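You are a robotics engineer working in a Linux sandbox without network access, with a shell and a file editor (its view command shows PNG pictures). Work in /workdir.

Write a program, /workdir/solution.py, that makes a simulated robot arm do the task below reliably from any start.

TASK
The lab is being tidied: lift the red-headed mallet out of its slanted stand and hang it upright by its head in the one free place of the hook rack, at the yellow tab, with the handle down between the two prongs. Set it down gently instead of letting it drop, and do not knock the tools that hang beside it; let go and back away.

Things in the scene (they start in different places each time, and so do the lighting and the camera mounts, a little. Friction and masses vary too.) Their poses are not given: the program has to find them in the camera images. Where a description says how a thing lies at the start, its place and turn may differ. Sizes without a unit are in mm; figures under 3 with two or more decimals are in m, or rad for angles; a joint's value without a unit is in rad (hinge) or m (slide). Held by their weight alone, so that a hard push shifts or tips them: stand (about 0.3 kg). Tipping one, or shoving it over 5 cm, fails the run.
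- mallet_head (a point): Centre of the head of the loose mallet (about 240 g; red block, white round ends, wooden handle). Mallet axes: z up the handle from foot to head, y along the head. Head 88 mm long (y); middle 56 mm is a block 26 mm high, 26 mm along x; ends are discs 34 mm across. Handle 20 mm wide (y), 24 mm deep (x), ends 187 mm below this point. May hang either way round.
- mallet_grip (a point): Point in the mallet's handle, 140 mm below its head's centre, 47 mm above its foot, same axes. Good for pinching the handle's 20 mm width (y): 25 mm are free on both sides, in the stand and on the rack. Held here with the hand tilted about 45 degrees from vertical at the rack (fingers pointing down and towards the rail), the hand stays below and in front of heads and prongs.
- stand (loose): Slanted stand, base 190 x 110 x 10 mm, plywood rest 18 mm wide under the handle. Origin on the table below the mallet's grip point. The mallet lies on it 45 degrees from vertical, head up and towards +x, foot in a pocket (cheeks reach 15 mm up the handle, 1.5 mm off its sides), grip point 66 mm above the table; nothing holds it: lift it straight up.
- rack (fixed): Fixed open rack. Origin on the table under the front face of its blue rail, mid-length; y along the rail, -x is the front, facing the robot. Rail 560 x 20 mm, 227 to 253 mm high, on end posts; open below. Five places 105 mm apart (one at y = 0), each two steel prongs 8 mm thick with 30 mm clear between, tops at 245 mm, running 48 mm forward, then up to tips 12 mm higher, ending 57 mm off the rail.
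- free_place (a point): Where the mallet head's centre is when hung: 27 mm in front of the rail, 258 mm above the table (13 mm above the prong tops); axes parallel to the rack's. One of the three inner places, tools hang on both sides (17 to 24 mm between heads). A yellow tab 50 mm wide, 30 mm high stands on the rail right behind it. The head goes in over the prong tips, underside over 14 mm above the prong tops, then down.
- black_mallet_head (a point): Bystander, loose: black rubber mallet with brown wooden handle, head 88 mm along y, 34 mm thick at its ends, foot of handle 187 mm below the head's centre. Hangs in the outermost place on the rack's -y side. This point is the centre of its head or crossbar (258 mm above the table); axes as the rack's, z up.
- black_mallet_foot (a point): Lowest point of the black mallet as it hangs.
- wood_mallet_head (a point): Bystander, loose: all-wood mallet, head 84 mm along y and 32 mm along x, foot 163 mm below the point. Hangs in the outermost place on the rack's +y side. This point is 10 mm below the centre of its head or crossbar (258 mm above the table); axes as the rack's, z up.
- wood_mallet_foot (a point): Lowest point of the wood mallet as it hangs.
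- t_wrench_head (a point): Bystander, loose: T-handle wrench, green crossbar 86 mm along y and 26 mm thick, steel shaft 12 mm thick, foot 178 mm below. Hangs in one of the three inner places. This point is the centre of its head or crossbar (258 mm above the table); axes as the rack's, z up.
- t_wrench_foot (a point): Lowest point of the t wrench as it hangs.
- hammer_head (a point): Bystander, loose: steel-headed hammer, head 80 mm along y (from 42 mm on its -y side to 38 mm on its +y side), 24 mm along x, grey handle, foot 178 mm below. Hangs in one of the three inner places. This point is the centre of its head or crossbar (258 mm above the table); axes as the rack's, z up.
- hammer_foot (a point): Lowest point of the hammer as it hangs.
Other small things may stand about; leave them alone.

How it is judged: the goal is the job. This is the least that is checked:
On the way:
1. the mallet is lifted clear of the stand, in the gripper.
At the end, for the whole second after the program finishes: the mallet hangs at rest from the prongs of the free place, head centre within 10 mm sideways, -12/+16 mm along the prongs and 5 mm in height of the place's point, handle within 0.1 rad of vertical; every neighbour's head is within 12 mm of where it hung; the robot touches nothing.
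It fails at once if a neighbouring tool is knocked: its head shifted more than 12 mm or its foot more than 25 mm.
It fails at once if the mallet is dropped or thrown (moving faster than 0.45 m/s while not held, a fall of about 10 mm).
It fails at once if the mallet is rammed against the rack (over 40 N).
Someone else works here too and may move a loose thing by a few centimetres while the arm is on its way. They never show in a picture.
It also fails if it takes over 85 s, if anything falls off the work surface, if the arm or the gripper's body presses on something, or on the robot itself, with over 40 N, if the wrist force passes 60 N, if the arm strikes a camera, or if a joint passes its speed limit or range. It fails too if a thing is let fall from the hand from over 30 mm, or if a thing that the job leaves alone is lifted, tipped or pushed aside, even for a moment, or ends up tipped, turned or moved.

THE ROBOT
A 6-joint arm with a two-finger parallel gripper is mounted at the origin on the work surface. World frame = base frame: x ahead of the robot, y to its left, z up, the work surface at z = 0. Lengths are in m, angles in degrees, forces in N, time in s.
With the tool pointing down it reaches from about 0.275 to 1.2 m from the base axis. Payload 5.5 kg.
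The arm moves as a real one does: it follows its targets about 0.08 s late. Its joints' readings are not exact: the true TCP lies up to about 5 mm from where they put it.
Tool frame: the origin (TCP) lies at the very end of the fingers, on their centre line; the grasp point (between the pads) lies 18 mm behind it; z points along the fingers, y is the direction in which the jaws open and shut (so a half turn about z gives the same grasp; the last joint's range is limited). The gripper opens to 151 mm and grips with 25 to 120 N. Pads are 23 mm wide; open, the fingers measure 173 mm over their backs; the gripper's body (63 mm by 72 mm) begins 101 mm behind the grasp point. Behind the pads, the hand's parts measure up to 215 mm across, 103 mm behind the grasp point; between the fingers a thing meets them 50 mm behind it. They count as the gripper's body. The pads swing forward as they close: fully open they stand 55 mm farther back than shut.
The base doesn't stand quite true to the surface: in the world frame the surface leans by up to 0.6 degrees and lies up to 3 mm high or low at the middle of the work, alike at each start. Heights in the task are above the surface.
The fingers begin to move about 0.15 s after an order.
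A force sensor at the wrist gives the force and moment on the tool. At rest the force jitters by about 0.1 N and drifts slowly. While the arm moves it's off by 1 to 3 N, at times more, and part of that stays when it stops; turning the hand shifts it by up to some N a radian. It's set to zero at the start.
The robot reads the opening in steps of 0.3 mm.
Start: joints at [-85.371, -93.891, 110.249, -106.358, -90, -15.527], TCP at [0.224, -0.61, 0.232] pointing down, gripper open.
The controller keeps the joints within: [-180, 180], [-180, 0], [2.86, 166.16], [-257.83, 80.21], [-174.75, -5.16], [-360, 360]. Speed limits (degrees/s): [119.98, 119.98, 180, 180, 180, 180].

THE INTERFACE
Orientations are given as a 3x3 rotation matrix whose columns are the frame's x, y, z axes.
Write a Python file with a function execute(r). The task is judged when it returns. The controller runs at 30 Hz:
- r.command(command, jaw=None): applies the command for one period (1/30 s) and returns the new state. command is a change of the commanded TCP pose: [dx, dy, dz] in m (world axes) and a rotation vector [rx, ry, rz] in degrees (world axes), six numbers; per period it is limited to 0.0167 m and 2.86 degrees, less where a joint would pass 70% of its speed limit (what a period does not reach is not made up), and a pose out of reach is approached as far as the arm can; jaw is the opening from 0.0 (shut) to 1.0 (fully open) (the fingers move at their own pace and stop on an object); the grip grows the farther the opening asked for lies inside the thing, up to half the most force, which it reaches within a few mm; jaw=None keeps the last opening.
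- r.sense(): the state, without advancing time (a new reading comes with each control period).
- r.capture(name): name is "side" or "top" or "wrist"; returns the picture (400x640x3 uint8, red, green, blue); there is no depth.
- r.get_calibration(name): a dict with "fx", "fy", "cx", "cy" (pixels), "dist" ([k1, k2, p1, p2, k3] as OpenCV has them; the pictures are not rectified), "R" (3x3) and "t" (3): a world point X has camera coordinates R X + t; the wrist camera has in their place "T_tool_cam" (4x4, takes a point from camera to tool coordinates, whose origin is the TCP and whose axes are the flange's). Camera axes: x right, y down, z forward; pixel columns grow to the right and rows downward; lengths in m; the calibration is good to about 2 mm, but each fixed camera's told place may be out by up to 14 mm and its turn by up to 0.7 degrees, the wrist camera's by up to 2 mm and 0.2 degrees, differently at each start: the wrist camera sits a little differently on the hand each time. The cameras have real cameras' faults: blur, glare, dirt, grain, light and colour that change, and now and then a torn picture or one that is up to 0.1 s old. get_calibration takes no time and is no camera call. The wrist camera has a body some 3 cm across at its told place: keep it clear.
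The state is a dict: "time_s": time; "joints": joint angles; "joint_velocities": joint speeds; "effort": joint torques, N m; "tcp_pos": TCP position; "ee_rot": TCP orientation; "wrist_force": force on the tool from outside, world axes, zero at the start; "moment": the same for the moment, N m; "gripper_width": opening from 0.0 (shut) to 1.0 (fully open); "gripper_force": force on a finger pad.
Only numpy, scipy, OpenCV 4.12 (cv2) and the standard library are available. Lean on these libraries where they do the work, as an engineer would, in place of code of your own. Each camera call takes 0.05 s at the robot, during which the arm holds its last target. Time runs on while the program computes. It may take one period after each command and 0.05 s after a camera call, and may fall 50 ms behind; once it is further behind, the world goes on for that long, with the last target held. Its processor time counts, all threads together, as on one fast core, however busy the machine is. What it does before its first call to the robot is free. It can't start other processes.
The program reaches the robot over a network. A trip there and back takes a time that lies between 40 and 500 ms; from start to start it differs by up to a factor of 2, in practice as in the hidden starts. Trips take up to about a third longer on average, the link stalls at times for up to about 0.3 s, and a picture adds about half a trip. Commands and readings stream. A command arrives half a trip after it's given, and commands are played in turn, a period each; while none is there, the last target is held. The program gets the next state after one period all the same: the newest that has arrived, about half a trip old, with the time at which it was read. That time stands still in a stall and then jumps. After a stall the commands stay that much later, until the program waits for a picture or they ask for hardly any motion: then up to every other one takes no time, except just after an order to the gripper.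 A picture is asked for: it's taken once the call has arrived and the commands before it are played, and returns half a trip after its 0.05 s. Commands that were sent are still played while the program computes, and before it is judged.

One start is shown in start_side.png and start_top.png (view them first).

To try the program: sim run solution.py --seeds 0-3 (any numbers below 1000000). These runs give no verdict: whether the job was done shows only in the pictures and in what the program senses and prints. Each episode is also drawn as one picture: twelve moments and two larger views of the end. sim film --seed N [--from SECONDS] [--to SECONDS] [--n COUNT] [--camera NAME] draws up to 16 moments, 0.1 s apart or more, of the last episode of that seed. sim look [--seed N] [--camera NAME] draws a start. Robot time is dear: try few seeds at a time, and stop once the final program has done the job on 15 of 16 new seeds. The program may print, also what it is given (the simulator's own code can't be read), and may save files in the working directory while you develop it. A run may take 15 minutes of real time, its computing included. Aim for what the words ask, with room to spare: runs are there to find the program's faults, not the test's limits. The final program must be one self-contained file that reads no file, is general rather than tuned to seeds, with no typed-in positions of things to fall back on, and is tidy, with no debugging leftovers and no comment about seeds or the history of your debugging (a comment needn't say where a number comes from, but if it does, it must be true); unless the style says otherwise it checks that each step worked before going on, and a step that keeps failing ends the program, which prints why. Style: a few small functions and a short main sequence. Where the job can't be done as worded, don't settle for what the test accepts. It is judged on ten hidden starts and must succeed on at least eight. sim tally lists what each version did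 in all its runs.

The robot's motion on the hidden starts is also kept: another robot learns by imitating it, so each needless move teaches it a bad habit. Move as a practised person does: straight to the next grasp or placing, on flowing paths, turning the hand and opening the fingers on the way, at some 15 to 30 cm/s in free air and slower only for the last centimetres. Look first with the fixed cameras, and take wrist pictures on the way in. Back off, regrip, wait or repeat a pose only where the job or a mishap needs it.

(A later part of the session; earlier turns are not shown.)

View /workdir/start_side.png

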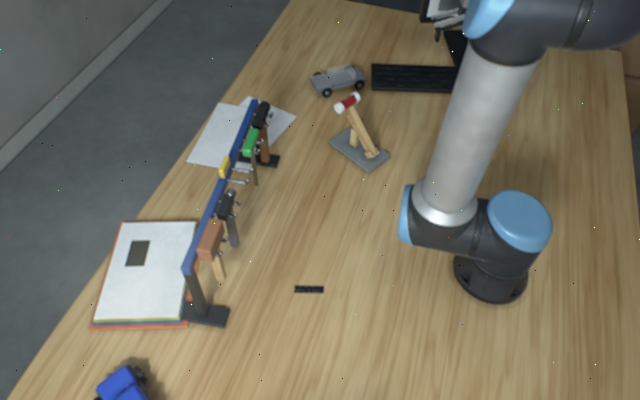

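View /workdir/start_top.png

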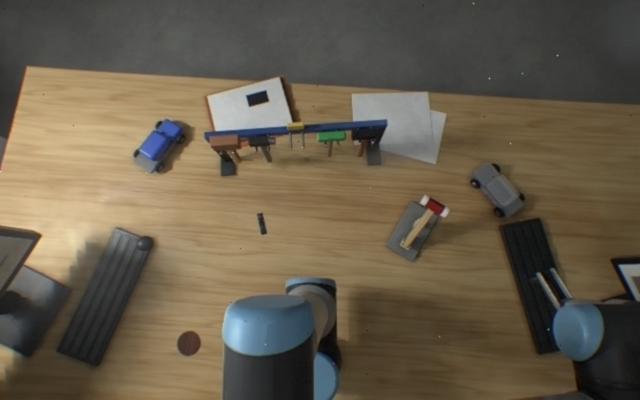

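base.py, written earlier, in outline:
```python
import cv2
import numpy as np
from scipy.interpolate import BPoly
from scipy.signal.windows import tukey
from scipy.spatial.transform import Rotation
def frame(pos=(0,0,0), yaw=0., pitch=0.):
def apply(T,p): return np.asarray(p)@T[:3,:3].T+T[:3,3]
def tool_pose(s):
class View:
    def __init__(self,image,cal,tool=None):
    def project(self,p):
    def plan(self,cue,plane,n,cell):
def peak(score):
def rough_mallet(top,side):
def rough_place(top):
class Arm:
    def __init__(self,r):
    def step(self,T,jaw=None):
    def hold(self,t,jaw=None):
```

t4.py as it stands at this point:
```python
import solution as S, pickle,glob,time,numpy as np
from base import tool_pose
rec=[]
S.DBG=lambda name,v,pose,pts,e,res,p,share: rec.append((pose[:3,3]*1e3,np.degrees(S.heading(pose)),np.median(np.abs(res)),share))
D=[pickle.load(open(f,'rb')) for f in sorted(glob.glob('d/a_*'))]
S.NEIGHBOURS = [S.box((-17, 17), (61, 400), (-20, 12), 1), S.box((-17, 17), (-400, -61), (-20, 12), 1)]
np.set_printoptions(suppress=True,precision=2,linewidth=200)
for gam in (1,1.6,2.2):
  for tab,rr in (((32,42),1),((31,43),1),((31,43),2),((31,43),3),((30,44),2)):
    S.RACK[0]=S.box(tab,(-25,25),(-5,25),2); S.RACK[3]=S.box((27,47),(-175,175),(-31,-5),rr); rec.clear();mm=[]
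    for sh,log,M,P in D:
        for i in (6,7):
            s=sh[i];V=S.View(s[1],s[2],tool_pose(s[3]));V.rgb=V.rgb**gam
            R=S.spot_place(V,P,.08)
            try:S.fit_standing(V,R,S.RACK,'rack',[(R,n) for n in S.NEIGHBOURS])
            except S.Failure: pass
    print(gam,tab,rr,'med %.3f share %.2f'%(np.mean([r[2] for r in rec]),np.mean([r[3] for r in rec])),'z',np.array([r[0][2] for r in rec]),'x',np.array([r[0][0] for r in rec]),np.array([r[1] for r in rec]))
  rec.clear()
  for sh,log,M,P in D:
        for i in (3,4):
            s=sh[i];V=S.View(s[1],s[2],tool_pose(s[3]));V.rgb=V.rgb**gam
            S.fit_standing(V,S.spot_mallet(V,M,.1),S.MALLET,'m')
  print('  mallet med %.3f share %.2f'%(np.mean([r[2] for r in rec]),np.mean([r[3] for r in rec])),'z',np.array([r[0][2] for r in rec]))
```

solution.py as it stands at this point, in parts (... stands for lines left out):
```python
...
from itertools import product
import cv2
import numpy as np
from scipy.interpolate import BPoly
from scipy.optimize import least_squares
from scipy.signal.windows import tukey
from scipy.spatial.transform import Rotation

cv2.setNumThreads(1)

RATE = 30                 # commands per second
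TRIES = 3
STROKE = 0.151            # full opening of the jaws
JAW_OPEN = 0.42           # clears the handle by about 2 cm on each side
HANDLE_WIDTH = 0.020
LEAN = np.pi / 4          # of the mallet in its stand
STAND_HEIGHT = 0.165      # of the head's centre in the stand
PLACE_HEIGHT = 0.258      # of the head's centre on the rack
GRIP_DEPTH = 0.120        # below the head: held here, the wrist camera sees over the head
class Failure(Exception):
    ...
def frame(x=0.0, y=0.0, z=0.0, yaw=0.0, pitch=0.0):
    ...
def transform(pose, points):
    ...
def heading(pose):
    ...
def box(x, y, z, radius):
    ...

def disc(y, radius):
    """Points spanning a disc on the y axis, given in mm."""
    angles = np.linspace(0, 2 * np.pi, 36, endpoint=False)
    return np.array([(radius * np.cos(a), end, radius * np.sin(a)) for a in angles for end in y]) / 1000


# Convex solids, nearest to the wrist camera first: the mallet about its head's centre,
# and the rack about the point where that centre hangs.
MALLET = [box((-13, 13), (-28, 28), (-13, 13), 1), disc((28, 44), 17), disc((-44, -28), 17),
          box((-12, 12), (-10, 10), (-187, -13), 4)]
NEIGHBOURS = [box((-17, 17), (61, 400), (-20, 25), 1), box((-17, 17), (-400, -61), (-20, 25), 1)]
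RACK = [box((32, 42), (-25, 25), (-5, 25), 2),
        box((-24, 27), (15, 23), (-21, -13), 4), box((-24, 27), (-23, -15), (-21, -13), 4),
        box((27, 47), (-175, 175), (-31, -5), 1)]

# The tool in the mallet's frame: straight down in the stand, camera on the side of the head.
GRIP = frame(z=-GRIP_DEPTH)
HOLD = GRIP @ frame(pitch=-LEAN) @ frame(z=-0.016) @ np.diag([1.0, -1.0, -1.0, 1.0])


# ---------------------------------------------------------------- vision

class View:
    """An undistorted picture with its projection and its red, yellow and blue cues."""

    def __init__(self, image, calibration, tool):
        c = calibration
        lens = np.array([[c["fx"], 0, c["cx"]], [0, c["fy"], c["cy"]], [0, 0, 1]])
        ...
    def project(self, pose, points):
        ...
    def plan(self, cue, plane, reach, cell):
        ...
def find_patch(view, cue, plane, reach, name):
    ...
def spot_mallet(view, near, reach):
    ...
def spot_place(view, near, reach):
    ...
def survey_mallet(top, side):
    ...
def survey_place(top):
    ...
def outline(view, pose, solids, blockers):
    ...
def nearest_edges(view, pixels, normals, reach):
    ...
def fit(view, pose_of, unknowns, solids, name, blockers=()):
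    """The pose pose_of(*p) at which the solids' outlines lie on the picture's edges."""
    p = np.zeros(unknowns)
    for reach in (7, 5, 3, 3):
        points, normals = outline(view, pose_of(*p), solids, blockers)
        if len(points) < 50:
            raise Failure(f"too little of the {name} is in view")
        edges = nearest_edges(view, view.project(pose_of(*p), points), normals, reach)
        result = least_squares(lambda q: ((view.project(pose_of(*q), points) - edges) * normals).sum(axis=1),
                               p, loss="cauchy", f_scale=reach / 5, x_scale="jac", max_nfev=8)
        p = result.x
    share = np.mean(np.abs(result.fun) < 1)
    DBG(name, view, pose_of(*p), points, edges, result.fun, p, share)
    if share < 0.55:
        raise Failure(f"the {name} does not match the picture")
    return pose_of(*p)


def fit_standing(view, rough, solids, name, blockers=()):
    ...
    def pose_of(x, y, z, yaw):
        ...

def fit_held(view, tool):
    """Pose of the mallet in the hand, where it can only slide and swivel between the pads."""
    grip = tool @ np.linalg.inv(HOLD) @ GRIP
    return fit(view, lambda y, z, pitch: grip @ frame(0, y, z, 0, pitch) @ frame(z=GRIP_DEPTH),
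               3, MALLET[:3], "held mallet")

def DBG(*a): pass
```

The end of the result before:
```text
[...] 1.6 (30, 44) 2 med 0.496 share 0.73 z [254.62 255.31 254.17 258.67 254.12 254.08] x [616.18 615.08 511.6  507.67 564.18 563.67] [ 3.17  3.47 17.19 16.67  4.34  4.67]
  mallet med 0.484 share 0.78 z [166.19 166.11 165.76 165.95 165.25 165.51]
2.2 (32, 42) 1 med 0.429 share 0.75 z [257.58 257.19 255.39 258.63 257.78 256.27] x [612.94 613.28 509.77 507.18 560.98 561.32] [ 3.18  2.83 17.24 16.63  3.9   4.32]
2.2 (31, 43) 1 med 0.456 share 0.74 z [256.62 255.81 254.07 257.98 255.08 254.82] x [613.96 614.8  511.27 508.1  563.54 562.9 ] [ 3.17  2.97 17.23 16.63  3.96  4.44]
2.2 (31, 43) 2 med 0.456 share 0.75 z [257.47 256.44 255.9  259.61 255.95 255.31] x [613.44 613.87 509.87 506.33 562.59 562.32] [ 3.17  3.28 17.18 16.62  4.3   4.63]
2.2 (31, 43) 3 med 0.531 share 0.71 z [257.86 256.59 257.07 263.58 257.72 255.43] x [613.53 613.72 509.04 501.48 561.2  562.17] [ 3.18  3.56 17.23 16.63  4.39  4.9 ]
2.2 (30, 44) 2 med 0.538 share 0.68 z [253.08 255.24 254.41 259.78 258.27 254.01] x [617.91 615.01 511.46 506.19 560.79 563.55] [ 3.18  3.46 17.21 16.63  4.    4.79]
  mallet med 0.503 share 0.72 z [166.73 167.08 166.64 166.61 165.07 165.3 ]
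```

```bash
cd /workdir; python3 - <<'E'
s=open('solution.py').read()
s=s.replace("box((32, 42), (-25, 25)","box((31, 43), (-25, 25)").replace("(-31, -5), 1)]","(-31, -5), 3)]").replace("(-20, 25), 1)","(-20, 12), 1)")
s=s.replace("\ndef DBG(*a): pass\n","").replace("    DBG(name, view, pose_of(*p), points, edges, result.fun, p, share)\n","")
s=s.replace("if share < 0.55:","if share < 0.5:").replace("    share = np.mean(np.abs(result.fun) < 1)\n    if share < 0.5:","    if np.mean(np.abs(result.fun) < 1) < 0.5:")
s+='''

# ---------------------------------------------------------------- motion

class Arm:
    """The robot, with its commanded tool pose and its latest state."""

    def __init__(self, robot):
        self.robot = robot
        self.state = robot.sense()
        self.pose = self.measured()

    def measured(self):
        return np.block([[self.state["ee_rot"], self.state["tcp_pos"][:, None]], [0, 0, 0, 1]])

    def opening(self):
        return self.state["gripper_width"] * STROKE

    def step(self, pose, jaw=None):
        turn = Rotation.from_matrix(pose[:3, :3] @ self.pose[:3, :3].T).as_rotvec(degrees=True)
        self.state = self.robot.command(np.r_[pose[:3, 3] - self.pose[:3, 3], turn], jaw)
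        self.pose = pose

    def wait(self, seconds, until=lambda: False, jaw=None):
        """Hold still for a time, or until a condition is met; tell whether it was."""
        for _ in range(round(seconds * RATE)):
            if until():
                return True
            self.step(self.pose, jaw)
        return until()

    def move(self, goal, via=(), speed=0.28, ramp=0.4, held=np.eye(4), turning=(0, 1), jaw=None):
        """Take the frame `held` (given in the tool's) to a goal along a Bezier curve.

        `via` are the curve's control points, `turning` the share of it over which the hand turns.
        """
        start = self.pose @ held
        path = BPoly(np.array([start[:3, 3], *via, goal[:3, 3]])[:, None], [0, 1])(np.linspace(0, 1, 200))
        length = np.r_[0, np.linalg.norm(np.diff(path, axis=0), axis=1).cumsum()]
        turn = Rotation.from_matrix(goal[:3, :3] @ start[:3, :3].T)
        duration = ramp + max(length[-1] / speed, turn.magnitude() / np.ptp(turning) / TURN_RATE, ramp)
        pace = tukey(int(duration * RATE) + 2, 2 * ramp / duration)[1:-1]
        for done in pace.cumsum() / pace.sum():
            turned = (1 - np.cos(np.interp(done, turning, (0, np.pi)))) / 2
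            pose = frame(*[np.interp(done * length[-1], length, c) for c in path.T])
            pose[:3, :3] = (turn ** turned).as_matrix() @ start[:3, :3]
            self.step(pose @ np.linalg.inv(held), jaw)

    def look(self, cameras, measure):
        """Return measure(*views), with new pictures if those taken do not serve."""
        if "wrist" in cameras:
            self.wait(SETTLE)
        for _ in range(TRIES):
            images = [self.robot.capture(name) for name in cameras]
            self.state = self.robot.sense()
            if not self.wait(1.0, lambda: np.abs(self.state["joint_velocities"]).max() < 0.7):
                raise Failure("the arm does not come to rest")
            self.pose = self.measured()
            try:
                return measure(*[View(image, self.robot.get_calibration(name), self.pose)
                                 for image, name in zip(images, cameras)])
            except Failure as failure:
                reason = failure
                print(f"Picture rejected: {reason}.")
        raise reason


# ---------------------------------------------------------------- the job

def sight_mallet(arm, near):
    return arm.look(["wrist"], lambda v: fit_standing(v, spot_mallet(v, near, 0.1), MALLET, "mallet"))


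def sight_rack(view, tool, near):
    """Poses of the held mallet and of the free place, from one picture."""
    mallet = fit_held(view, tool)
    rough = spot_place(view, near, 0.07)
    blockers = [(mallet, s) for s in MALLET] + [(rough, s) for s in NEIGHBOURS]
    return mallet, fit_standing(view, rough, RACK, "rack", blockers)


def grasp(arm, mallet):
    """Come down on the handle, looking on the way in case the stand has been moved, and pinch it."""
    for _ in range(TRIES):
        for height in (0.13, 0.045):
            above = frame(z=height) @ mallet @ HOLD
            rise = np.linalg.norm(above[:2, 3] - arm.pose[:2, 3]) / 5
            arm.move(above, via=[above[:3, 3] + [0, 0, rise]], ramp=0.3, jaw=JAW_OPEN)
            mallet = sight_mallet(arm, mallet)
        goal = mallet @ HOLD
        arm.move(goal, via=[goal[:3, 3] + [0, 0, 0.03]], speed=0.15, ramp=0.3)
        arm.wait(2.0, lambda: arm.state["gripper_force"] > 30, jaw=0.0)
        if is_holding(arm):
            return
        print("The grasp missed the handle.")
        arm.wait(2.0, lambda: arm.opening() > 0.9 * JAW_OPEN * STROKE, jaw=JAW_OPEN)
    raise Failure("the handle could not be gripped")


def is_holding(arm):
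    return arm.state["gripper_force"] > 15 and abs(arm.opening() - HANDLE_WIDTH) < 0.004


def carry(arm, place):
    """Lift straight out of the stand and swing round to where the free place shows over the head."""
    held = np.linalg.inv(HOLD)
    head = (arm.pose @ held)[:3, 3]
    aside = transform(np.linalg.inv(place), head)[1]
    via = [head + [0, 0, 0.07], head + [0, 0, 0.15], transform(place, [-0.11, aside / 2, 0.06])]
    arm.move(place @ VIEWPOINT, via, held=held, ramp=0.5, turning=(0.08, 1))
    if not is_holding(arm):
        raise Failure("the mallet is no longer in the hand")


def hang(arm, place):
    """Go in over the prong tips while bringing the mallet upright, then lower it until it rests."""
    mallet, place = arm.look(["wrist"], lambda v: sight_rack(v, arm.pose, place))
    held = np.linalg.inv(arm.pose) @ mallet
    via = transform(place, [(-0.05, 0, 0.035), (0, 0, 0.035), (0, 0, 0.03)])
    arm.move(place @ frame(z=HOVER), via, speed=0.13, held=held, turning=(0, 0.85))
    touch_down(arm)
    return place


def touch_down(arm):
    """Creep down until the prongs take the mallet's weight."""
    free = arm.state["wrist_force"][2]
    floor = arm.pose[2, 3] - HOVER - 0.007
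    while arm.state["wrist_force"][2] - free < 3:
        if arm.pose[2, 3] < floor:
            raise Failure("the mallet does not come to rest on the prongs")
        arm.step(frame(z=-0.003 / RATE) @ arm.pose)


def let_go(arm, place):
    """Open the fingers, back away and check that the mallet hangs in its place."""
    if not arm.wait(2.0, lambda: arm.opening() > HANDLE_WIDTH + 0.015, jaw=JAW_OPEN):
        raise Failure("the fingers do not open")
    away = place @ frame(-0.08, 0, 0.02) @ np.linalg.inv(place) @ arm.pose
    arm.move(away @ frame(pitch=np.radians(-12)), speed=0.2)


def execute(r):
    arm = Arm(r)
    try:
        mallet, place = arm.look(["top", "side"], lambda top, side: (survey_mallet(top, side), survey_place(top)))
        grasp(arm, mallet)
        carry(arm, place)
        place = hang(arm, place)
        let_go(arm, place)
    except Failure as failure:
        print(f"Stopped: {failure}.")
'''
s=s.replace("TRIES = 3\n","TRIES = 3\nTURN_RATE = 0.85          # mean rate at which the hand turns, per second\nSETTLE = 0.2              # seconds for the arm to catch up before a wrist picture\nHOVER = 0.005             # height above the prongs from which the mallet is lowered by touch\n")
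s=s.replace("1.0, -1.0, -1.0, 1.0])\n","1.0, -1.0, -1.0, 1.0])\n# The mallet in the free place's frame when the rack is looked at. It still leans forward,\n# which steepens the view and keeps the wrist away from the robot's base.\nVIEWPOINT = frame(-0.09, 0, 0.055, pitch=np.radians(20))\n")
open('solution.py','w').write(s)
E
cat > mk.sh <<'E'
cat solution.py > dev.py; cat >> dev.py <<'F'

import pickle,os
class Rec:
    def __init__(s,r): s.r=r; s.log=[]; s.shots=[]
    def sense(s): return s.r.sense()
    def command(s,c,j=None):
        st=s.r.command(c,j); s.log.append((np.array(c),j,st)); return st
    def get_calibration(s,n): return s.r.get_calibration(n)
    def capture(s,n):
        im=s.r.capture(n); s.shots.append((n,im,s.r.get_calibration(n),s.r.sense(),len(s.log))); return im
_ex=execute; _fit=fit; FITS=[]
def fit(view,pose_of,unknowns,solids,name,blockers=()):
    pose=_fit(view,pose_of,unknowns,solids,name,blockers)
    FITS.append((name,len(REC.shots)-1,pose,solids,blockers,pose_of(*np.zeros(unknowns))))
    return pose
_td=touch_down; MARK=[]
def touch_down(*a):
    MARK.append(len(REC.log)); x=_td(*a); MARK.append(len(REC.log)); return x
def execute(r):
    global REC
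    REC=Rec(r)
    try: _ex(REC); REC.capture('wrist')
    finally:
        key='%d'%(abs(REC.shots[0][2]['t'][0])*1e6%1e5); print('key',key)
        pickle.dump((REC.shots,REC.log,FITS,MARK),open('d/r_%s.pkl'%key,'wb'))
F
E
cat > an.py <<'E'
import sys,pickle,numpy as np,solution as S,dbg,glob,os
from base import tool_pose
np.set_printoptions(suppress=True,precision=2,linewidth=200)
verbose='-v' in sys.argv
for k in [a for a in sys.argv[1:] if a!='-v']:
    shots,log,fits,mark=pickle.load(open('d/r_%s.pkl'%k,'rb')); print('==',k,'shots at',[round(s[3]['time_s'],2) for s in shots])
    for name,i,pose,solids,bl,p0 in fits:
        s=shots[i];V=S.View(s[1],s[2],tool_pose(s[3])); pts,n=S.outline(V,pose,solids,bl); px=V.project(pose,pts); e=S.nearest_edges(V,px,n,3); res=((px-e)*n).sum(1)
        d=np.linalg.inv(p0)@pose
        dbg.draw(name,V,pose,pts,e,res,np.r_[d[:3,3],np.degrees(np.arcsin(d[0,2]))/1e3],np.mean(abs(res)<1))
    print('  maxF',max(np.linalg.norm(l[2]['wrist_force']) for l in log),'max jv',np.max([abs(l[2]['joint_velocities']) for l in log],axis=0))
    w=[l[2]['tcp_pos']-.399*l[2]['ee_rot'][:,2] for l in log]; print('  min wrist r %.3f'%min(np.hypot(a[0],a[1]) for a in w),'max elbow',max(l[2]['joints'][2] for l in log))
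    if len(mark)>1:
        z=[l[2]['tcp_pos'][2] for l in log]; print('  creep steps',mark[1]-mark[0],'cmd mm',sum(l[0][2] for l in log[mark[0]:mark[1]])*1e3,'peak',max(l[2]['wrist_force'][2] for l in log[mark[0]:]))
        if verbose:
            for j in range(mark[0]-6,min(mark[1]+24,len(log))): st=log[j][2]; print('   ',j-mark[0],'%.2f'%st['time_s'],st['tcp_pos']*1e3,st['wrist_force'],'%.1f %.1f'%(st['gripper_width']*151,st['gripper_force']),log[j][1])
dbg.save(4)
E
sh mk.sh; sim run dev.py --seeds 0
```

```text
seed 0: ran (15.21 s)
  peaks (forces smoothed over 0.04 s; joint_speed as a share of its limit): {'wrist_N': 11.03, 'joint_speed': 0.57}
  printed:
    key 4713
seed 0 drawn, picture: /workdir/pics/film_6_0.png
1 run
```

```bash
cd /workdir; python3 an.py -v 4713
```

View /workdir/pics/film_6_0.png

View /workdir/d/m.png

```text
== 4713 shots at [0.23, 0.54, 3.09, 4.27, 7.87, 13.82]
  mallet       [ 501.2 -220.   164.9] yaw -5.02 p [ 0.5  0.6  0.4 -0. ] share 0.84 147
  mallet       [ 500.9 -220.1  164.8] yaw -4.56 p [ 0.4  1.1  0.1 -0. ] share 0.79 221
  held mallet  [540.1  57.2 312.4] yaw 1.50 p [ 0.8 -0.   0.1  0.4] share 0.69 227
  rack         [613.   57.1 258.1] yaw 3.20 p [-4.  -0.6  0.1  0. ] share 0.86 266
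  maxF 6.649295594792612 max jv [ 40.19  46.98  25.96 102.85  23.51  37.51]
  min wrist r 0.333 max elbow 156.3023467384654
  creep steps 93 cmd mm -9.299999999999322 peak 4.9364764730426
    -6 8.84 [605.16  56.75 157.7 ] [-1.25 -0.45 -3.98] 17.9 59.9 None
    -5 8.88 [610.91  57.05 155.82] [-0.67 -0.59 -4.23] 17.9 59.9 None
    -4 8.90 [614.64  57.16 154.08] [-0.08 -1.02 -3.39] 17.9 59.9 None
    -3 8.93 [618.57  57.29 151.25] [-0.66 -0.52 -3.16] 17.9 59.9 None
    -2 8.96 [620.66  57.36 148.83] [ 0.19 -1.35 -3.87] 17.9 59.9 None
    -1 9.01 [623.02  57.47 143.84] [-0.04 -0.55 -3.72] 17.9 59.9 None
    0 9.03 [623.41  57.52 142.23] [-0.36 -0.82 -3.92] 17.9 59.9 None
    1 9.05 [623.78  57.58 140.  ] [-0.93 -1.   -4.38] 17.9 59.9 None
    2 9.08 [624.04  57.64 137.43] [-1.25 -0.89 -4.17] 17.9 59.9 None
    3 9.13 [624.16  57.7  134.52] [-0.76 -0.52 -4.06] 17.9 59.9 None
    4 9.17 [624.18  57.72 133.21] [-0.71 -0.47 -4.21] 17.9 59.9 None
    5 9.20 [624.2   57.73 132.35] [-0.83 -0.68 -4.07] 17.9 59.9 None
    6 9.23 [624.22  57.73 131.87] [-1.01 -0.46 -3.84] 17.9 59.9 None
    7 9.26 [624.24  57.73 131.7 ] [-1.03 -0.53 -3.45] 17.9 59.9 None
    8 9.30 [624.3   57.72 131.65] [-0.9  -0.57 -3.21] 17.9 59.9 None
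    9 9.33 [624.33  57.71 131.57] [-0.8  -0.42 -3.25] 17.9 59.9 None
    10 9.37 [624.35  57.71 131.5 ] [-0.71 -0.52 -3.27] 17.9 59.9 None
    11 9.40 [624.36  57.7  131.43] [-0.77 -0.54 -3.19] 17.9 59.9 None
    12 9.43 [624.37  57.7  131.35] [-0.82 -0.57 -3.18] 17.9 59.9 None
    13 9.45 [624.38  57.7  131.31] [-0.92 -0.46 -3.25] 17.9 59.9 None
    14 9.45 [624.38  57.7  131.31] [-0.92 -0.46 -3.25] 17.9 59.9 None
    15 9.53 [624.38  57.7  131.08] [-0.68 -0.6  -3.43] 17.9 59.9 None
    16 9.56 [624.38  57.7  131.01] [-0.72 -0.38 -3.23] 17.9 59.9 None
    17 9.59 [624.38  57.7  130.91] [-0.77 -0.55 -3.22] 17.9 59.9 None
    18 9.62 [624.38  57.7  130.82] [-0.71 -0.47 -3.15] 17.9 59.9 None
    19 9.67 [624.38  57.7  130.74] [-1.1  -0.73 -3.23] 17.9 59.9 None
    20 9.70 [624.38  57.7  130.67] [-0.92 -0.66 -3.16] 17.9 59.9 None
    21 9.73 [624.38  57.7  130.58] [-0.96 -0.55 -3.32] 17.9 59.9 None
    22 9.76 [624.38  57.7  130.51] [-0.87 -0.74 -3.21] 17.9 59.9 None
    23 9.80 [624.38  57.7  130.39] [-0.89 -0.52 -3.34] 17.9 59.9 None
    24 9.83 [624.38  57.7  130.29] [-0.87 -0.71 -3.13] 17.9 59.9 None
    25 9.87 [624.38  57.7  130.19] [-0.94 -0.68 -3.39] 17.9 59.9 None
    26 9.90 [624.38  57.7  130.09] [-0.98 -0.51 -3.29] 17.9 59.9 None
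    27 9.93 [624.38  57.7  129.99] [-1.06 -0.6  -3.29] 17.9 59.9 None
    28 9.97 [624.38  57.7  129.89] [-1.16 -0.74 -3.37] 17.9 59.9 None
    29 10.00 [624.38  57.7  129.79] [-0.85 -0.71 -3.21] 17.9 59.9 None
    30 10.03 [624.38  57.7  129.72] [-0.97 -0.59 -3.5 ] 17.9 59.9 None
    31 10.05 [624.38  57.7  129.64] [-0.99 -0.68 -3.3 ] 17.9 59.9 None
    32 10.08 [624.38  57.7  129.54] [-0.91 -0.47 -3.21] 17.9 59.9 None
    33 10.12 [624.38  57.7  129.44] [-0.66 -0.71 -3.17] 17.9 59.9 None
    34 10.15 [624.38  57.7  129.34] [-0.85 -0.51 -3.24] 17.9 59.9 None
    35 10.20 [624.38  57.7  129.19] [-0.92 -0.65 -3.17] 17.9 59.9 None
    36 10.23 [624.38  57.7  129.09] [-1.   -0.59 -3.15] 17.9 59.9 None
    37 10.26 [624.38  57.7  129.02] [-1.07 -0.57 -3.23] 17.9 59.9 None
    38 10.29 [624.38  57.7  128.92] [-0.81 -0.84 -3.21] 17.9 59.9 None
    39 10.33 [624.38  57.7  128.79] [-0.77 -0.63 -3.3 ] 17.9 59.9 None
    40 10.36 [624.38  57.7  128.72] [-0.79 -0.82 -3.15] 17.9 59.9 None
    41 10.39 [624.38  57.7  128.62] [-0.83 -0.56 -3.46] 17.9 59.9 None
    42 10.44 [624.38  57.7  128.47] [-0.91 -0.44 -3.07] 17.9 59.9 None
    43 10.47 [624.38  57.7  128.39] [-0.66 -0.43 -3.09] 17.9 59.9 None
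    44 10.50 [624.38  57.7  128.29] [-0.82 -0.5  -3.06] 17.9 59.9 None
    45 10.53 [624.38  57.7  128.19] [-0.77 -0.53 -3.22] 17.9 59.9 None
    46 10.57 [624.38  57.7  128.09] [-0.99 -0.69 -3.22] 17.9 59.9 None
    47 10.60 [624.38  57.7  127.99] [-0.65 -0.53 -2.99] 17.9 59.9 None
    48 10.63 [624.38  57.7  127.89] [-0.76 -0.69 -3.06] 17.9 59.9 None
    49 10.67 [624.38  57.7  127.79] [-0.72 -0.58 -3.05] 17.9 59.9 None
    50 10.70 [624.38  57.7  127.69] [-0.67 -0.55 -3.12] 17.9 59.9 None
    51 10.72 [624.38  57.7  127.62] [-0.92 -0.73 -3.23] 17.9 59.9 None
    52 10.77 [624.38  57.7  127.49] [-1.  -0.5 -3. ] 17.9 59.9 None
    53 10.80 [624.38  57.7  127.39] [-0.96 -0.6  -3.22] 17.9 59.9 None
    54 10.83 [624.38  57.7  127.29] [-0.95 -0.62 -3.14] 17.9 59.9 None
    55 10.88 [624.38  57.7  127.17] [-0.85 -0.53 -3.09] 17.9 59.9 None
    56 10.88 [624.38  57.7  127.14] [-0.9  -0.49 -2.93] 17.9 59.9 None
    57 10.91 [624.38  57.7  127.07] [-0.65 -0.54 -3.14] 17.9 59.9 None
    58 10.97 [624.38  57.7  126.89] [-0.92 -0.42 -3.16] 17.9 59.9 None
    59 10.99 [624.38  57.7  126.82] [-0.95 -0.37 -3.33] 17.9 59.9 None
    60 11.03 [624.38  57.7  126.69] [-0.86 -0.61 -3.17] 17.9 59.9 None
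    61 11.06 [624.38  57.7  126.62] [-0.74 -0.67 -3.27] 17.9 59.9 None
    62 11.09 [624.38  57.7  126.52] [-0.83 -0.48 -3.24] 17.9 59.9 None
    63 11.13 [624.38  57.7  126.4 ] [-0.84 -0.77 -3.36] 17.9 59.9 None
    64 11.16 [624.38  57.7  126.32] [-1.16 -0.46 -3.29] 17.9 59.9 None
    65 11.19 [624.38  57.7  126.22] [-1.03 -0.44 -3.31] 17.9 59.9 None
    66 11.23 [624.38  57.7  126.09] [-0.93 -0.34 -3.35] 17.9 59.9 None
    67 11.26 [624.38  57.7  126.02] [-1.08 -0.74 -3.3 ] 17.9 59.9 None
    68 11.30 [624.38  57.7  125.9 ] [-1.06 -0.62 -3.27] 17.9 59.9 None
    69 11.32 [624.38  57.7  125.82] [-1.17 -0.55 -3.39] 17.9 59.9 None
    70 11.36 [624.38  57.7  125.72] [-1.13 -0.53 -3.42] 17.9 59.9 None
    71 11.39 [624.38  57.7  125.62] [-1.04 -0.6  -3.26] 17.9 59.9 None
    72 11.42 [624.38  57.7  125.55] [-1.09 -0.79 -3.44] 17.9 59.9 None
    73 11.45 [624.38  57.7  125.44] [-1.12 -0.5  -3.48] 17.9 59.9 None
    74 11.51 [624.38  57.7  125.27] [-0.99 -0.51 -3.54] 17.9 59.9 None
    75 11.54 [624.38  57.7  125.17] [-1.01 -0.55 -3.5 ] 17.9 59.9 None
    76 11.57 [624.38  57.7  125.1 ] [-1.   -0.4  -3.37] 17.9 59.9 None
    77 11.60 [624.38  57.7  125.  ] [-1.11 -0.48 -3.38] 17.9 59.9 None
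    78 11.63 [624.38  57.7  124.89] [-1.14 -0.61 -3.11] 17.9 59.9 None
    79 11.66 [624.38  57.7  124.82] [-0.98 -0.57 -3.19] 17.9 59.9 None
    80 11.68 [624.38  57.7  124.77] [-1.05 -0.75 -3.34] 17.9 59.9 None
    81 11.70 [624.38  57.7  124.7 ] [-0.98 -0.58 -3.5 ] 17.9 59.9 None
    82 11.75 [624.38  57.7  124.55] [-0.84 -0.71 -3.32] 17.9 59.9 None
    83 11.80 [624.38  57.7  124.4 ] [-0.76 -0.43 -3.29] 17.9 59.9 None
    84 11.83 [624.38  57.7  124.3 ] [-0.97 -0.51 -3.47] 17.9 59.9 None
    85 11.87 [624.38  57.7  124.2 ] [-1.07 -0.64 -3.31] 17.9 59.9 None
    86 11.90 [624.38  57.7  124.1 ] [-0.71 -0.57 -3.51] 17.9 59.9 None
    87 11.93 [624.38  57.7  124.  ] [-0.64 -0.56 -3.4 ] 17.9 59.9 None
    88 11.97 [624.39  57.7  123.92] [-0.96 -0.37 -2.53] 17.9 60.0 None
    89 11.98 [624.42  57.69 123.91] [-0.86 -0.44 -2.09] 17.9 60.0 None
    90 12.00 [624.44  57.68 123.9 ] [-0.98 -0.47 -1.9 ] 17.9 60.1 None
    91 12.07 [624.54  57.66 123.85] [-1.12 -0.72 -0.82] 17.9 60.3 None
    92 12.10 [624.59  57.64 123.83] [-1.49 -0.66 -0.34] 17.9 60.4 None
    93 12.12 [624.63  57.63 123.81] [-1.47 -0.69  0.3 ] 17.9 60.4 0.42
    94 12.16 [624.68  57.61 123.79] [-1.74 -0.44  0.76] 17.9 60.5 0.42
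    95 12.19 [624.73  57.59 123.76] [-1.81 -0.63  1.34] 17.9 60.6 0.42
    96 12.22 [624.78  57.57 123.74] [-2.17 -0.46  2.01] 17.9 60.6 0.42
    97 12.26 [624.83  57.55 123.72] [-2.08 -0.53  2.57] 17.9 60.7 0.42
    98 12.29 [624.88  57.54 123.7 ] [-2.43 -0.66  3.16] 17.9 60.8 0.42
    99 12.33 [624.94  57.52 123.68] [-2.39 -0.52  4.11] 17.9 60.9 0.42
    100 12.37 [624.99  57.5  123.66] [-2.56 -0.66  4.53] 17.9 61.0 0.42
    101 12.40 [625.03  57.49 123.65] [-2.93 -0.61  4.94] 17.9 61.0 0.42
    102 12.43 [625.06  57.48 123.64] [-2.89 -0.54  4.87] 17.9 61.0 0.42
    103 12.47 [625.08  57.47 123.65] [-2.35 -0.43  4.74] 17.9 61.0 0.42
    104 12.51 [625.08  57.48 123.63] [-1.33  0.07  0.55] 18.7 42.9 0.42
    105 12.53 [624.92  57.52 123.38] [-1.13  0.04 -0.57] 21.8 0.0 0.42
    106 12.57 [624.75  57.58 123.12] [-1.07 -0.07 -0.96] 27.0 0.0 0.42
    107 12.60 [624.69  57.61 123.02] [-0.72 -0.32 -0.61] 32.2 0.0 0.42
    108 12.62 [624.67  57.62 122.99] [-0.95 -0.36 -0.63] 36.3 0.0 0.42
    109 12.67 [624.65  57.63 122.96] [-1.17 -0.46 -0.59] 43.1 0.0 None
    110 12.69 [624.65  57.63 122.96] [-1.07 -0.37 -0.62] 46.9 0.0 None
    111 12.72 [624.65  57.63 122.96] [-1.01 -0.27 -0.77] 51.1 0.0 None
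    112 12.77 [624.65  57.63 122.95] [-0.95 -0.46 -0.52] 58.9 0.0 None
    113 12.81 [624.65  57.63 122.95] [-0.7  -0.05 -0.61] 63.0 0.0 None
    114 12.82 [624.65  57.63 122.95] [-0.82 -0.29 -0.69] 63.3 0.0 None
    115 12.86 [624.65  57.63 122.95] [-0.9  -0.37 -0.77] 63.3 0.0 None
    116 12.90 [624.65  57.63 122.95] [-0.79 -0.18 -0.55] 63.5 0.0 None
```

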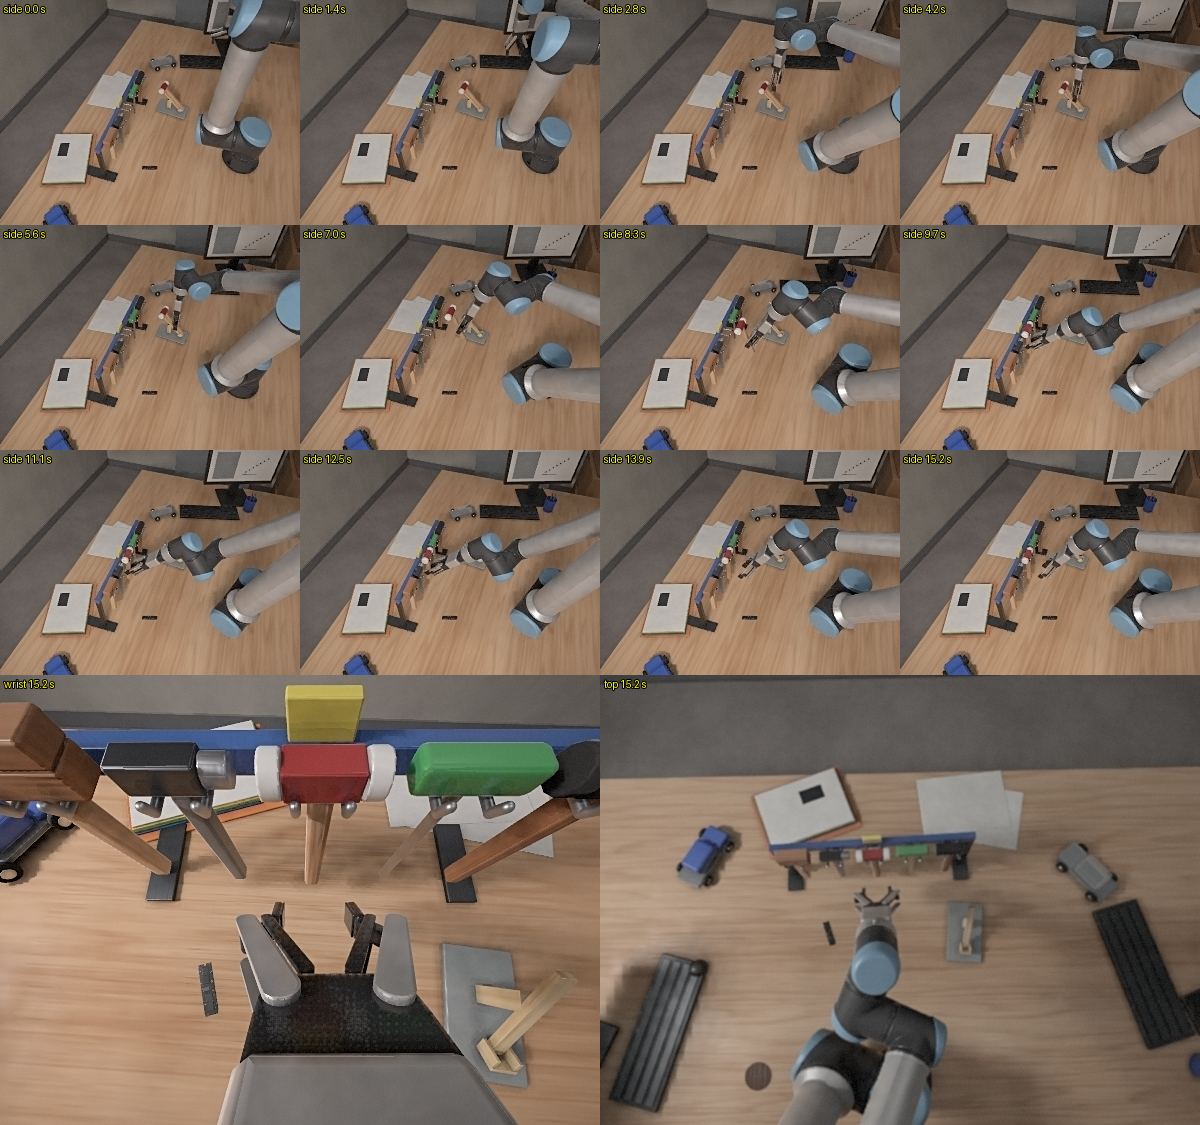

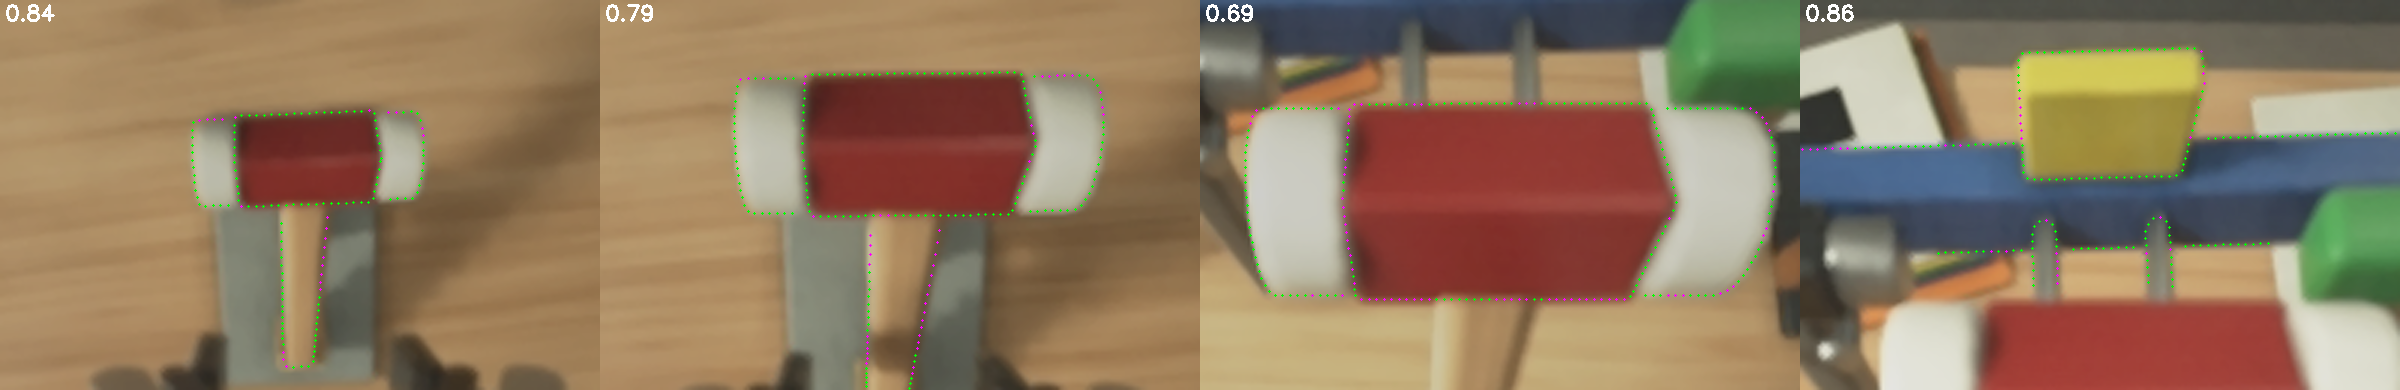

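```bash
cd /workdir; python3 - <<'E'
s=open('solution.py').read()
a=s.index("def disc(");b=s.index("# Convex solids")
s=s[:a]+'''def disc(low, high, radius, chamfer):
    """Points spanning a disc on the y axis, given in mm."""
    rings = [(low, radius - chamfer), (low + chamfer, radius), (high - chamfer, radius), (high, radius - chamfer)]
    angles = np.linspace(0, 2 * np.pi, 36, endpoint=False)
    return np.array([(r * np.cos(a), y, r * np.sin(a)) for a in angles for y, r in rings]) / 1000


'''+s[b:]
s=s.replace("disc((28, 44), 17), disc((-44, -28), 17)","disc(28, 44, 17, 1.5), disc(-44, -28, 17, 1.5)")
s=s.replace("np.abs(result.fun) < 1) < 0.5","np.abs(result.fun) < 1.5) < 0.6")
s=s.replace("TURN_RATE = 0.85 ","TURN_RATE = 0.7  ").replace("HOVER = 0.005","HOVER = 0.003")
a=s.index("def touch_down(");b=s.index("def execute")
s=s[:a]+'''def touch_down(arm):
    """Creep down until the prongs take the mallet's weight, never far ahead of the last reading."""
    floor = arm.pose[2, 3] - HOVER - 0.009
    forces = []
    while len(forces) < 4 * RATE and arm.pose[2, 3] > floor:
        lead = arm.state["tcp_pos"][2] - arm.pose[2, 3]
        arm.step(frame(z=-CREEP / RATE * (lead < 0.0022)) @ arm.pose)
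        forces.append(arm.state["wrist_force"][2])
        if forces[-1] - np.median(forces[-RATE:]) > 3 or forces[-1] - forces[0] > 6:
            return
    raise Failure("the mallet does not come to rest on the prongs")


def let_go(arm, place):
    """Open the fingers and back away, the hand swinging about the wrist."""
    if not arm.wait(2.0, lambda: arm.opening() > HANDLE_WIDTH + 0.015, jaw=JAW_OPEN):
        raise Failure("the fingers do not open")
    away = place @ frame(-0.08, 0, 0.02) @ np.linalg.inv(place) @ arm.pose
    arm.move(away @ frame(pitch=np.radians(-12)), speed=0.2)


def check_hanging(arm, place):
    mallet = arm.look(["wrist"], lambda v: fit_standing(v, place, MALLET[:3], "hung mallet"))
    offset = transform(np.linalg.inv(place), mallet[:3, 3])
    if np.any(np.abs(offset) > 0.01):
        raise Failure("the mallet does not hang in the middle of its place")
    print(f"The mallet hangs at the yellow tab, {np.round(offset * 1000, 1)} mm from the place as sighted.")


'''+s[b:]
s=s.replace("        let_go(arm, place)\n","        let_go(arm, place)\n        check_hanging(arm, place)\n")
s=s.replace("STROKE = 0.151","CREEP = 0.007             # speed of that lowering\nSTROKE = 0.151")
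s=s.replace("abs(arm.opening() - HANDLE_WIDTH) < 0.004","abs(arm.opening() - HANDLE_WIDTH) < 0.005")
s=s.replace("speed=0.13, held","speed=0.12, held")
open('solution.py','w').write(s)
E
sed -i "s/; REC.capture('wrist')//" mk.sh; sh mk.sh; sim run dev.py --seeds 1,6,11 | tee d/out; python3 an.py $(awk '/key/{print $2}' d/out)
```

View /workdir/d/m.png

```text
seed 1: ran (14.16 s, 0.1 s of it while the program computed)
  peaks (forces smoothed over 0.04 s; joint_speed as a share of its limit): {'wrist_N': 12.65, 'joint_speed': 0.6}
  printed:
    The mallet hangs at the yellow tab, [ 1.1  0.  -1.1] mm from the place as sighted.
    key 35271
seed 6: ran (13.97 s, 0.06 s of it while the program computed)
  peaks (forces smoothed over 0.04 s; joint_speed as a share of its limit): {'wrist_N': 9.69, 'joint_speed': 0.54}
  printed:
    The mallet hangs at the yellow tab, [ 0.4  0.2 -3.3] mm from the place as sighted.
    key 23934
seed 11: ran (15.09 s, 0.05 s of it while the program computed)
  peaks (forces smoothed over 0.04 s; joint_speed as a share of its limit): {'wrist_N': 11.55, 'joint_speed': 0.53}
  printed:
    The mallet hangs at the yellow tab, [ 0.  -0.3 -2.1] mm from the place as sighted.
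    key 20621
seed 1 drawn, picture: /workdir/pics/film_9_1.png
seed 6 drawn, picture: /workdir/pics/film_9_6.png
seed 11 drawn, picture: /workdir/pics/film_9_11.png
3 run
== 35271 shots at [0.24, 0.55, 2.81, 3.98, 8.52, 12.75]
  mallet       [ 414.5 -307.4  165.5] yaw -21.70 p [-0.9  1.4 -0.1 -0. ] share 0.87 159
  mallet       [ 414.7 -307.4  166.4] yaw -21.82 p [-1.5  1.3  0.4 -0. ] share 0.76 220
  held mallet  [416.3 235.8 312.9] yaw 16.50 p [-0.1  1.4  0.4 -0.1] share 0.66 225
  rack         [511.2 242.8 254.7] yaw 17.24 p [ 3.8 -0.3 -3.3  0. ] share 0.80 274
  hung mallet  [512.3 243.2 253.5] yaw 17.05 p [ 1.1  0.  -1.1  0. ] share 0.74 177
  maxF 11.959177253517055 max jv [ 62.69  50.57  24.26 107.66  19.55  50.95]
  min wrist r 0.257 max elbow 160.18678522174295
  creep steps 28 cmd mm -5.133333333333379 peak 11.576972877965572
== 23934 shots at [0.17, 0.48, 2.92, 4.03, 7.94, 12.6]
  mallet       [ 563.5 -339.7  168. ] yaw -21.10 p [-1.8  0.8  2.4 -0. ] share 0.96 148
  mallet       [ 563.4 -339.6  168.2] yaw -21.03 p [-2.4  1.1  2.1 -0. ] share 0.85 219
  held mallet  [491.3  48.8 312.4] yaw 7.50 p [ 0.2  0.  -0.2  0.1] share 0.80 223
  rack         [577.3  59.  260.3] yaw 8.49 p [-5.7  0.5  2.3  0. ] share 0.84 274
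  hung mallet  [577.8  59.3 257. ] yaw 8.61 p [ 0.4  0.2 -3.3  0. ] share 0.87 178
  maxF 15.64987888764393 max jv [34.41 45.66 24.92 98.13 26.06 29.05]
  min wrist r 0.291 max elbow 159.12075785973522
  creep steps 41 cmd mm -8.166666666666739 peak 9.226625362829072
== 20621 shots at [0.33, 0.78, 3.04, 4.47, 8.76, 13.66]
  mallet       [ 384.7 -350.2  164.1] yaw -42.24 p [ 0.7  0.1 -0.7 -0. ] share 0.88 151
  mallet       [ 385.  -350.2  165.4] yaw -42.68 p [-0.7  0.3 -0.2 -0. ] share 0.79 222
  held mallet  [436.4  40.  313.3] yaw 3.00 p [-0.3  0.1  0.6 -0.2] share 0.68 226
  rack         [536.1  42.  256.1] yaw 3.39 p [ 2.3 -0.5 -1.9  0. ] share 0.88 277
  hung mallet  [536.1  41.8 254. ] yaw 3.64 p [ 0.  -0.3 -2.1  0. ] share 0.79 179
  maxF 11.93405601060066 max jv [46.95 48.26 27.67 96.09 26.76 41.23]
  min wrist r 0.233 max elbow 162.68085496550452
  creep steps 42 cmd mm -6.766666666666726 peak 11.60403125453944
```

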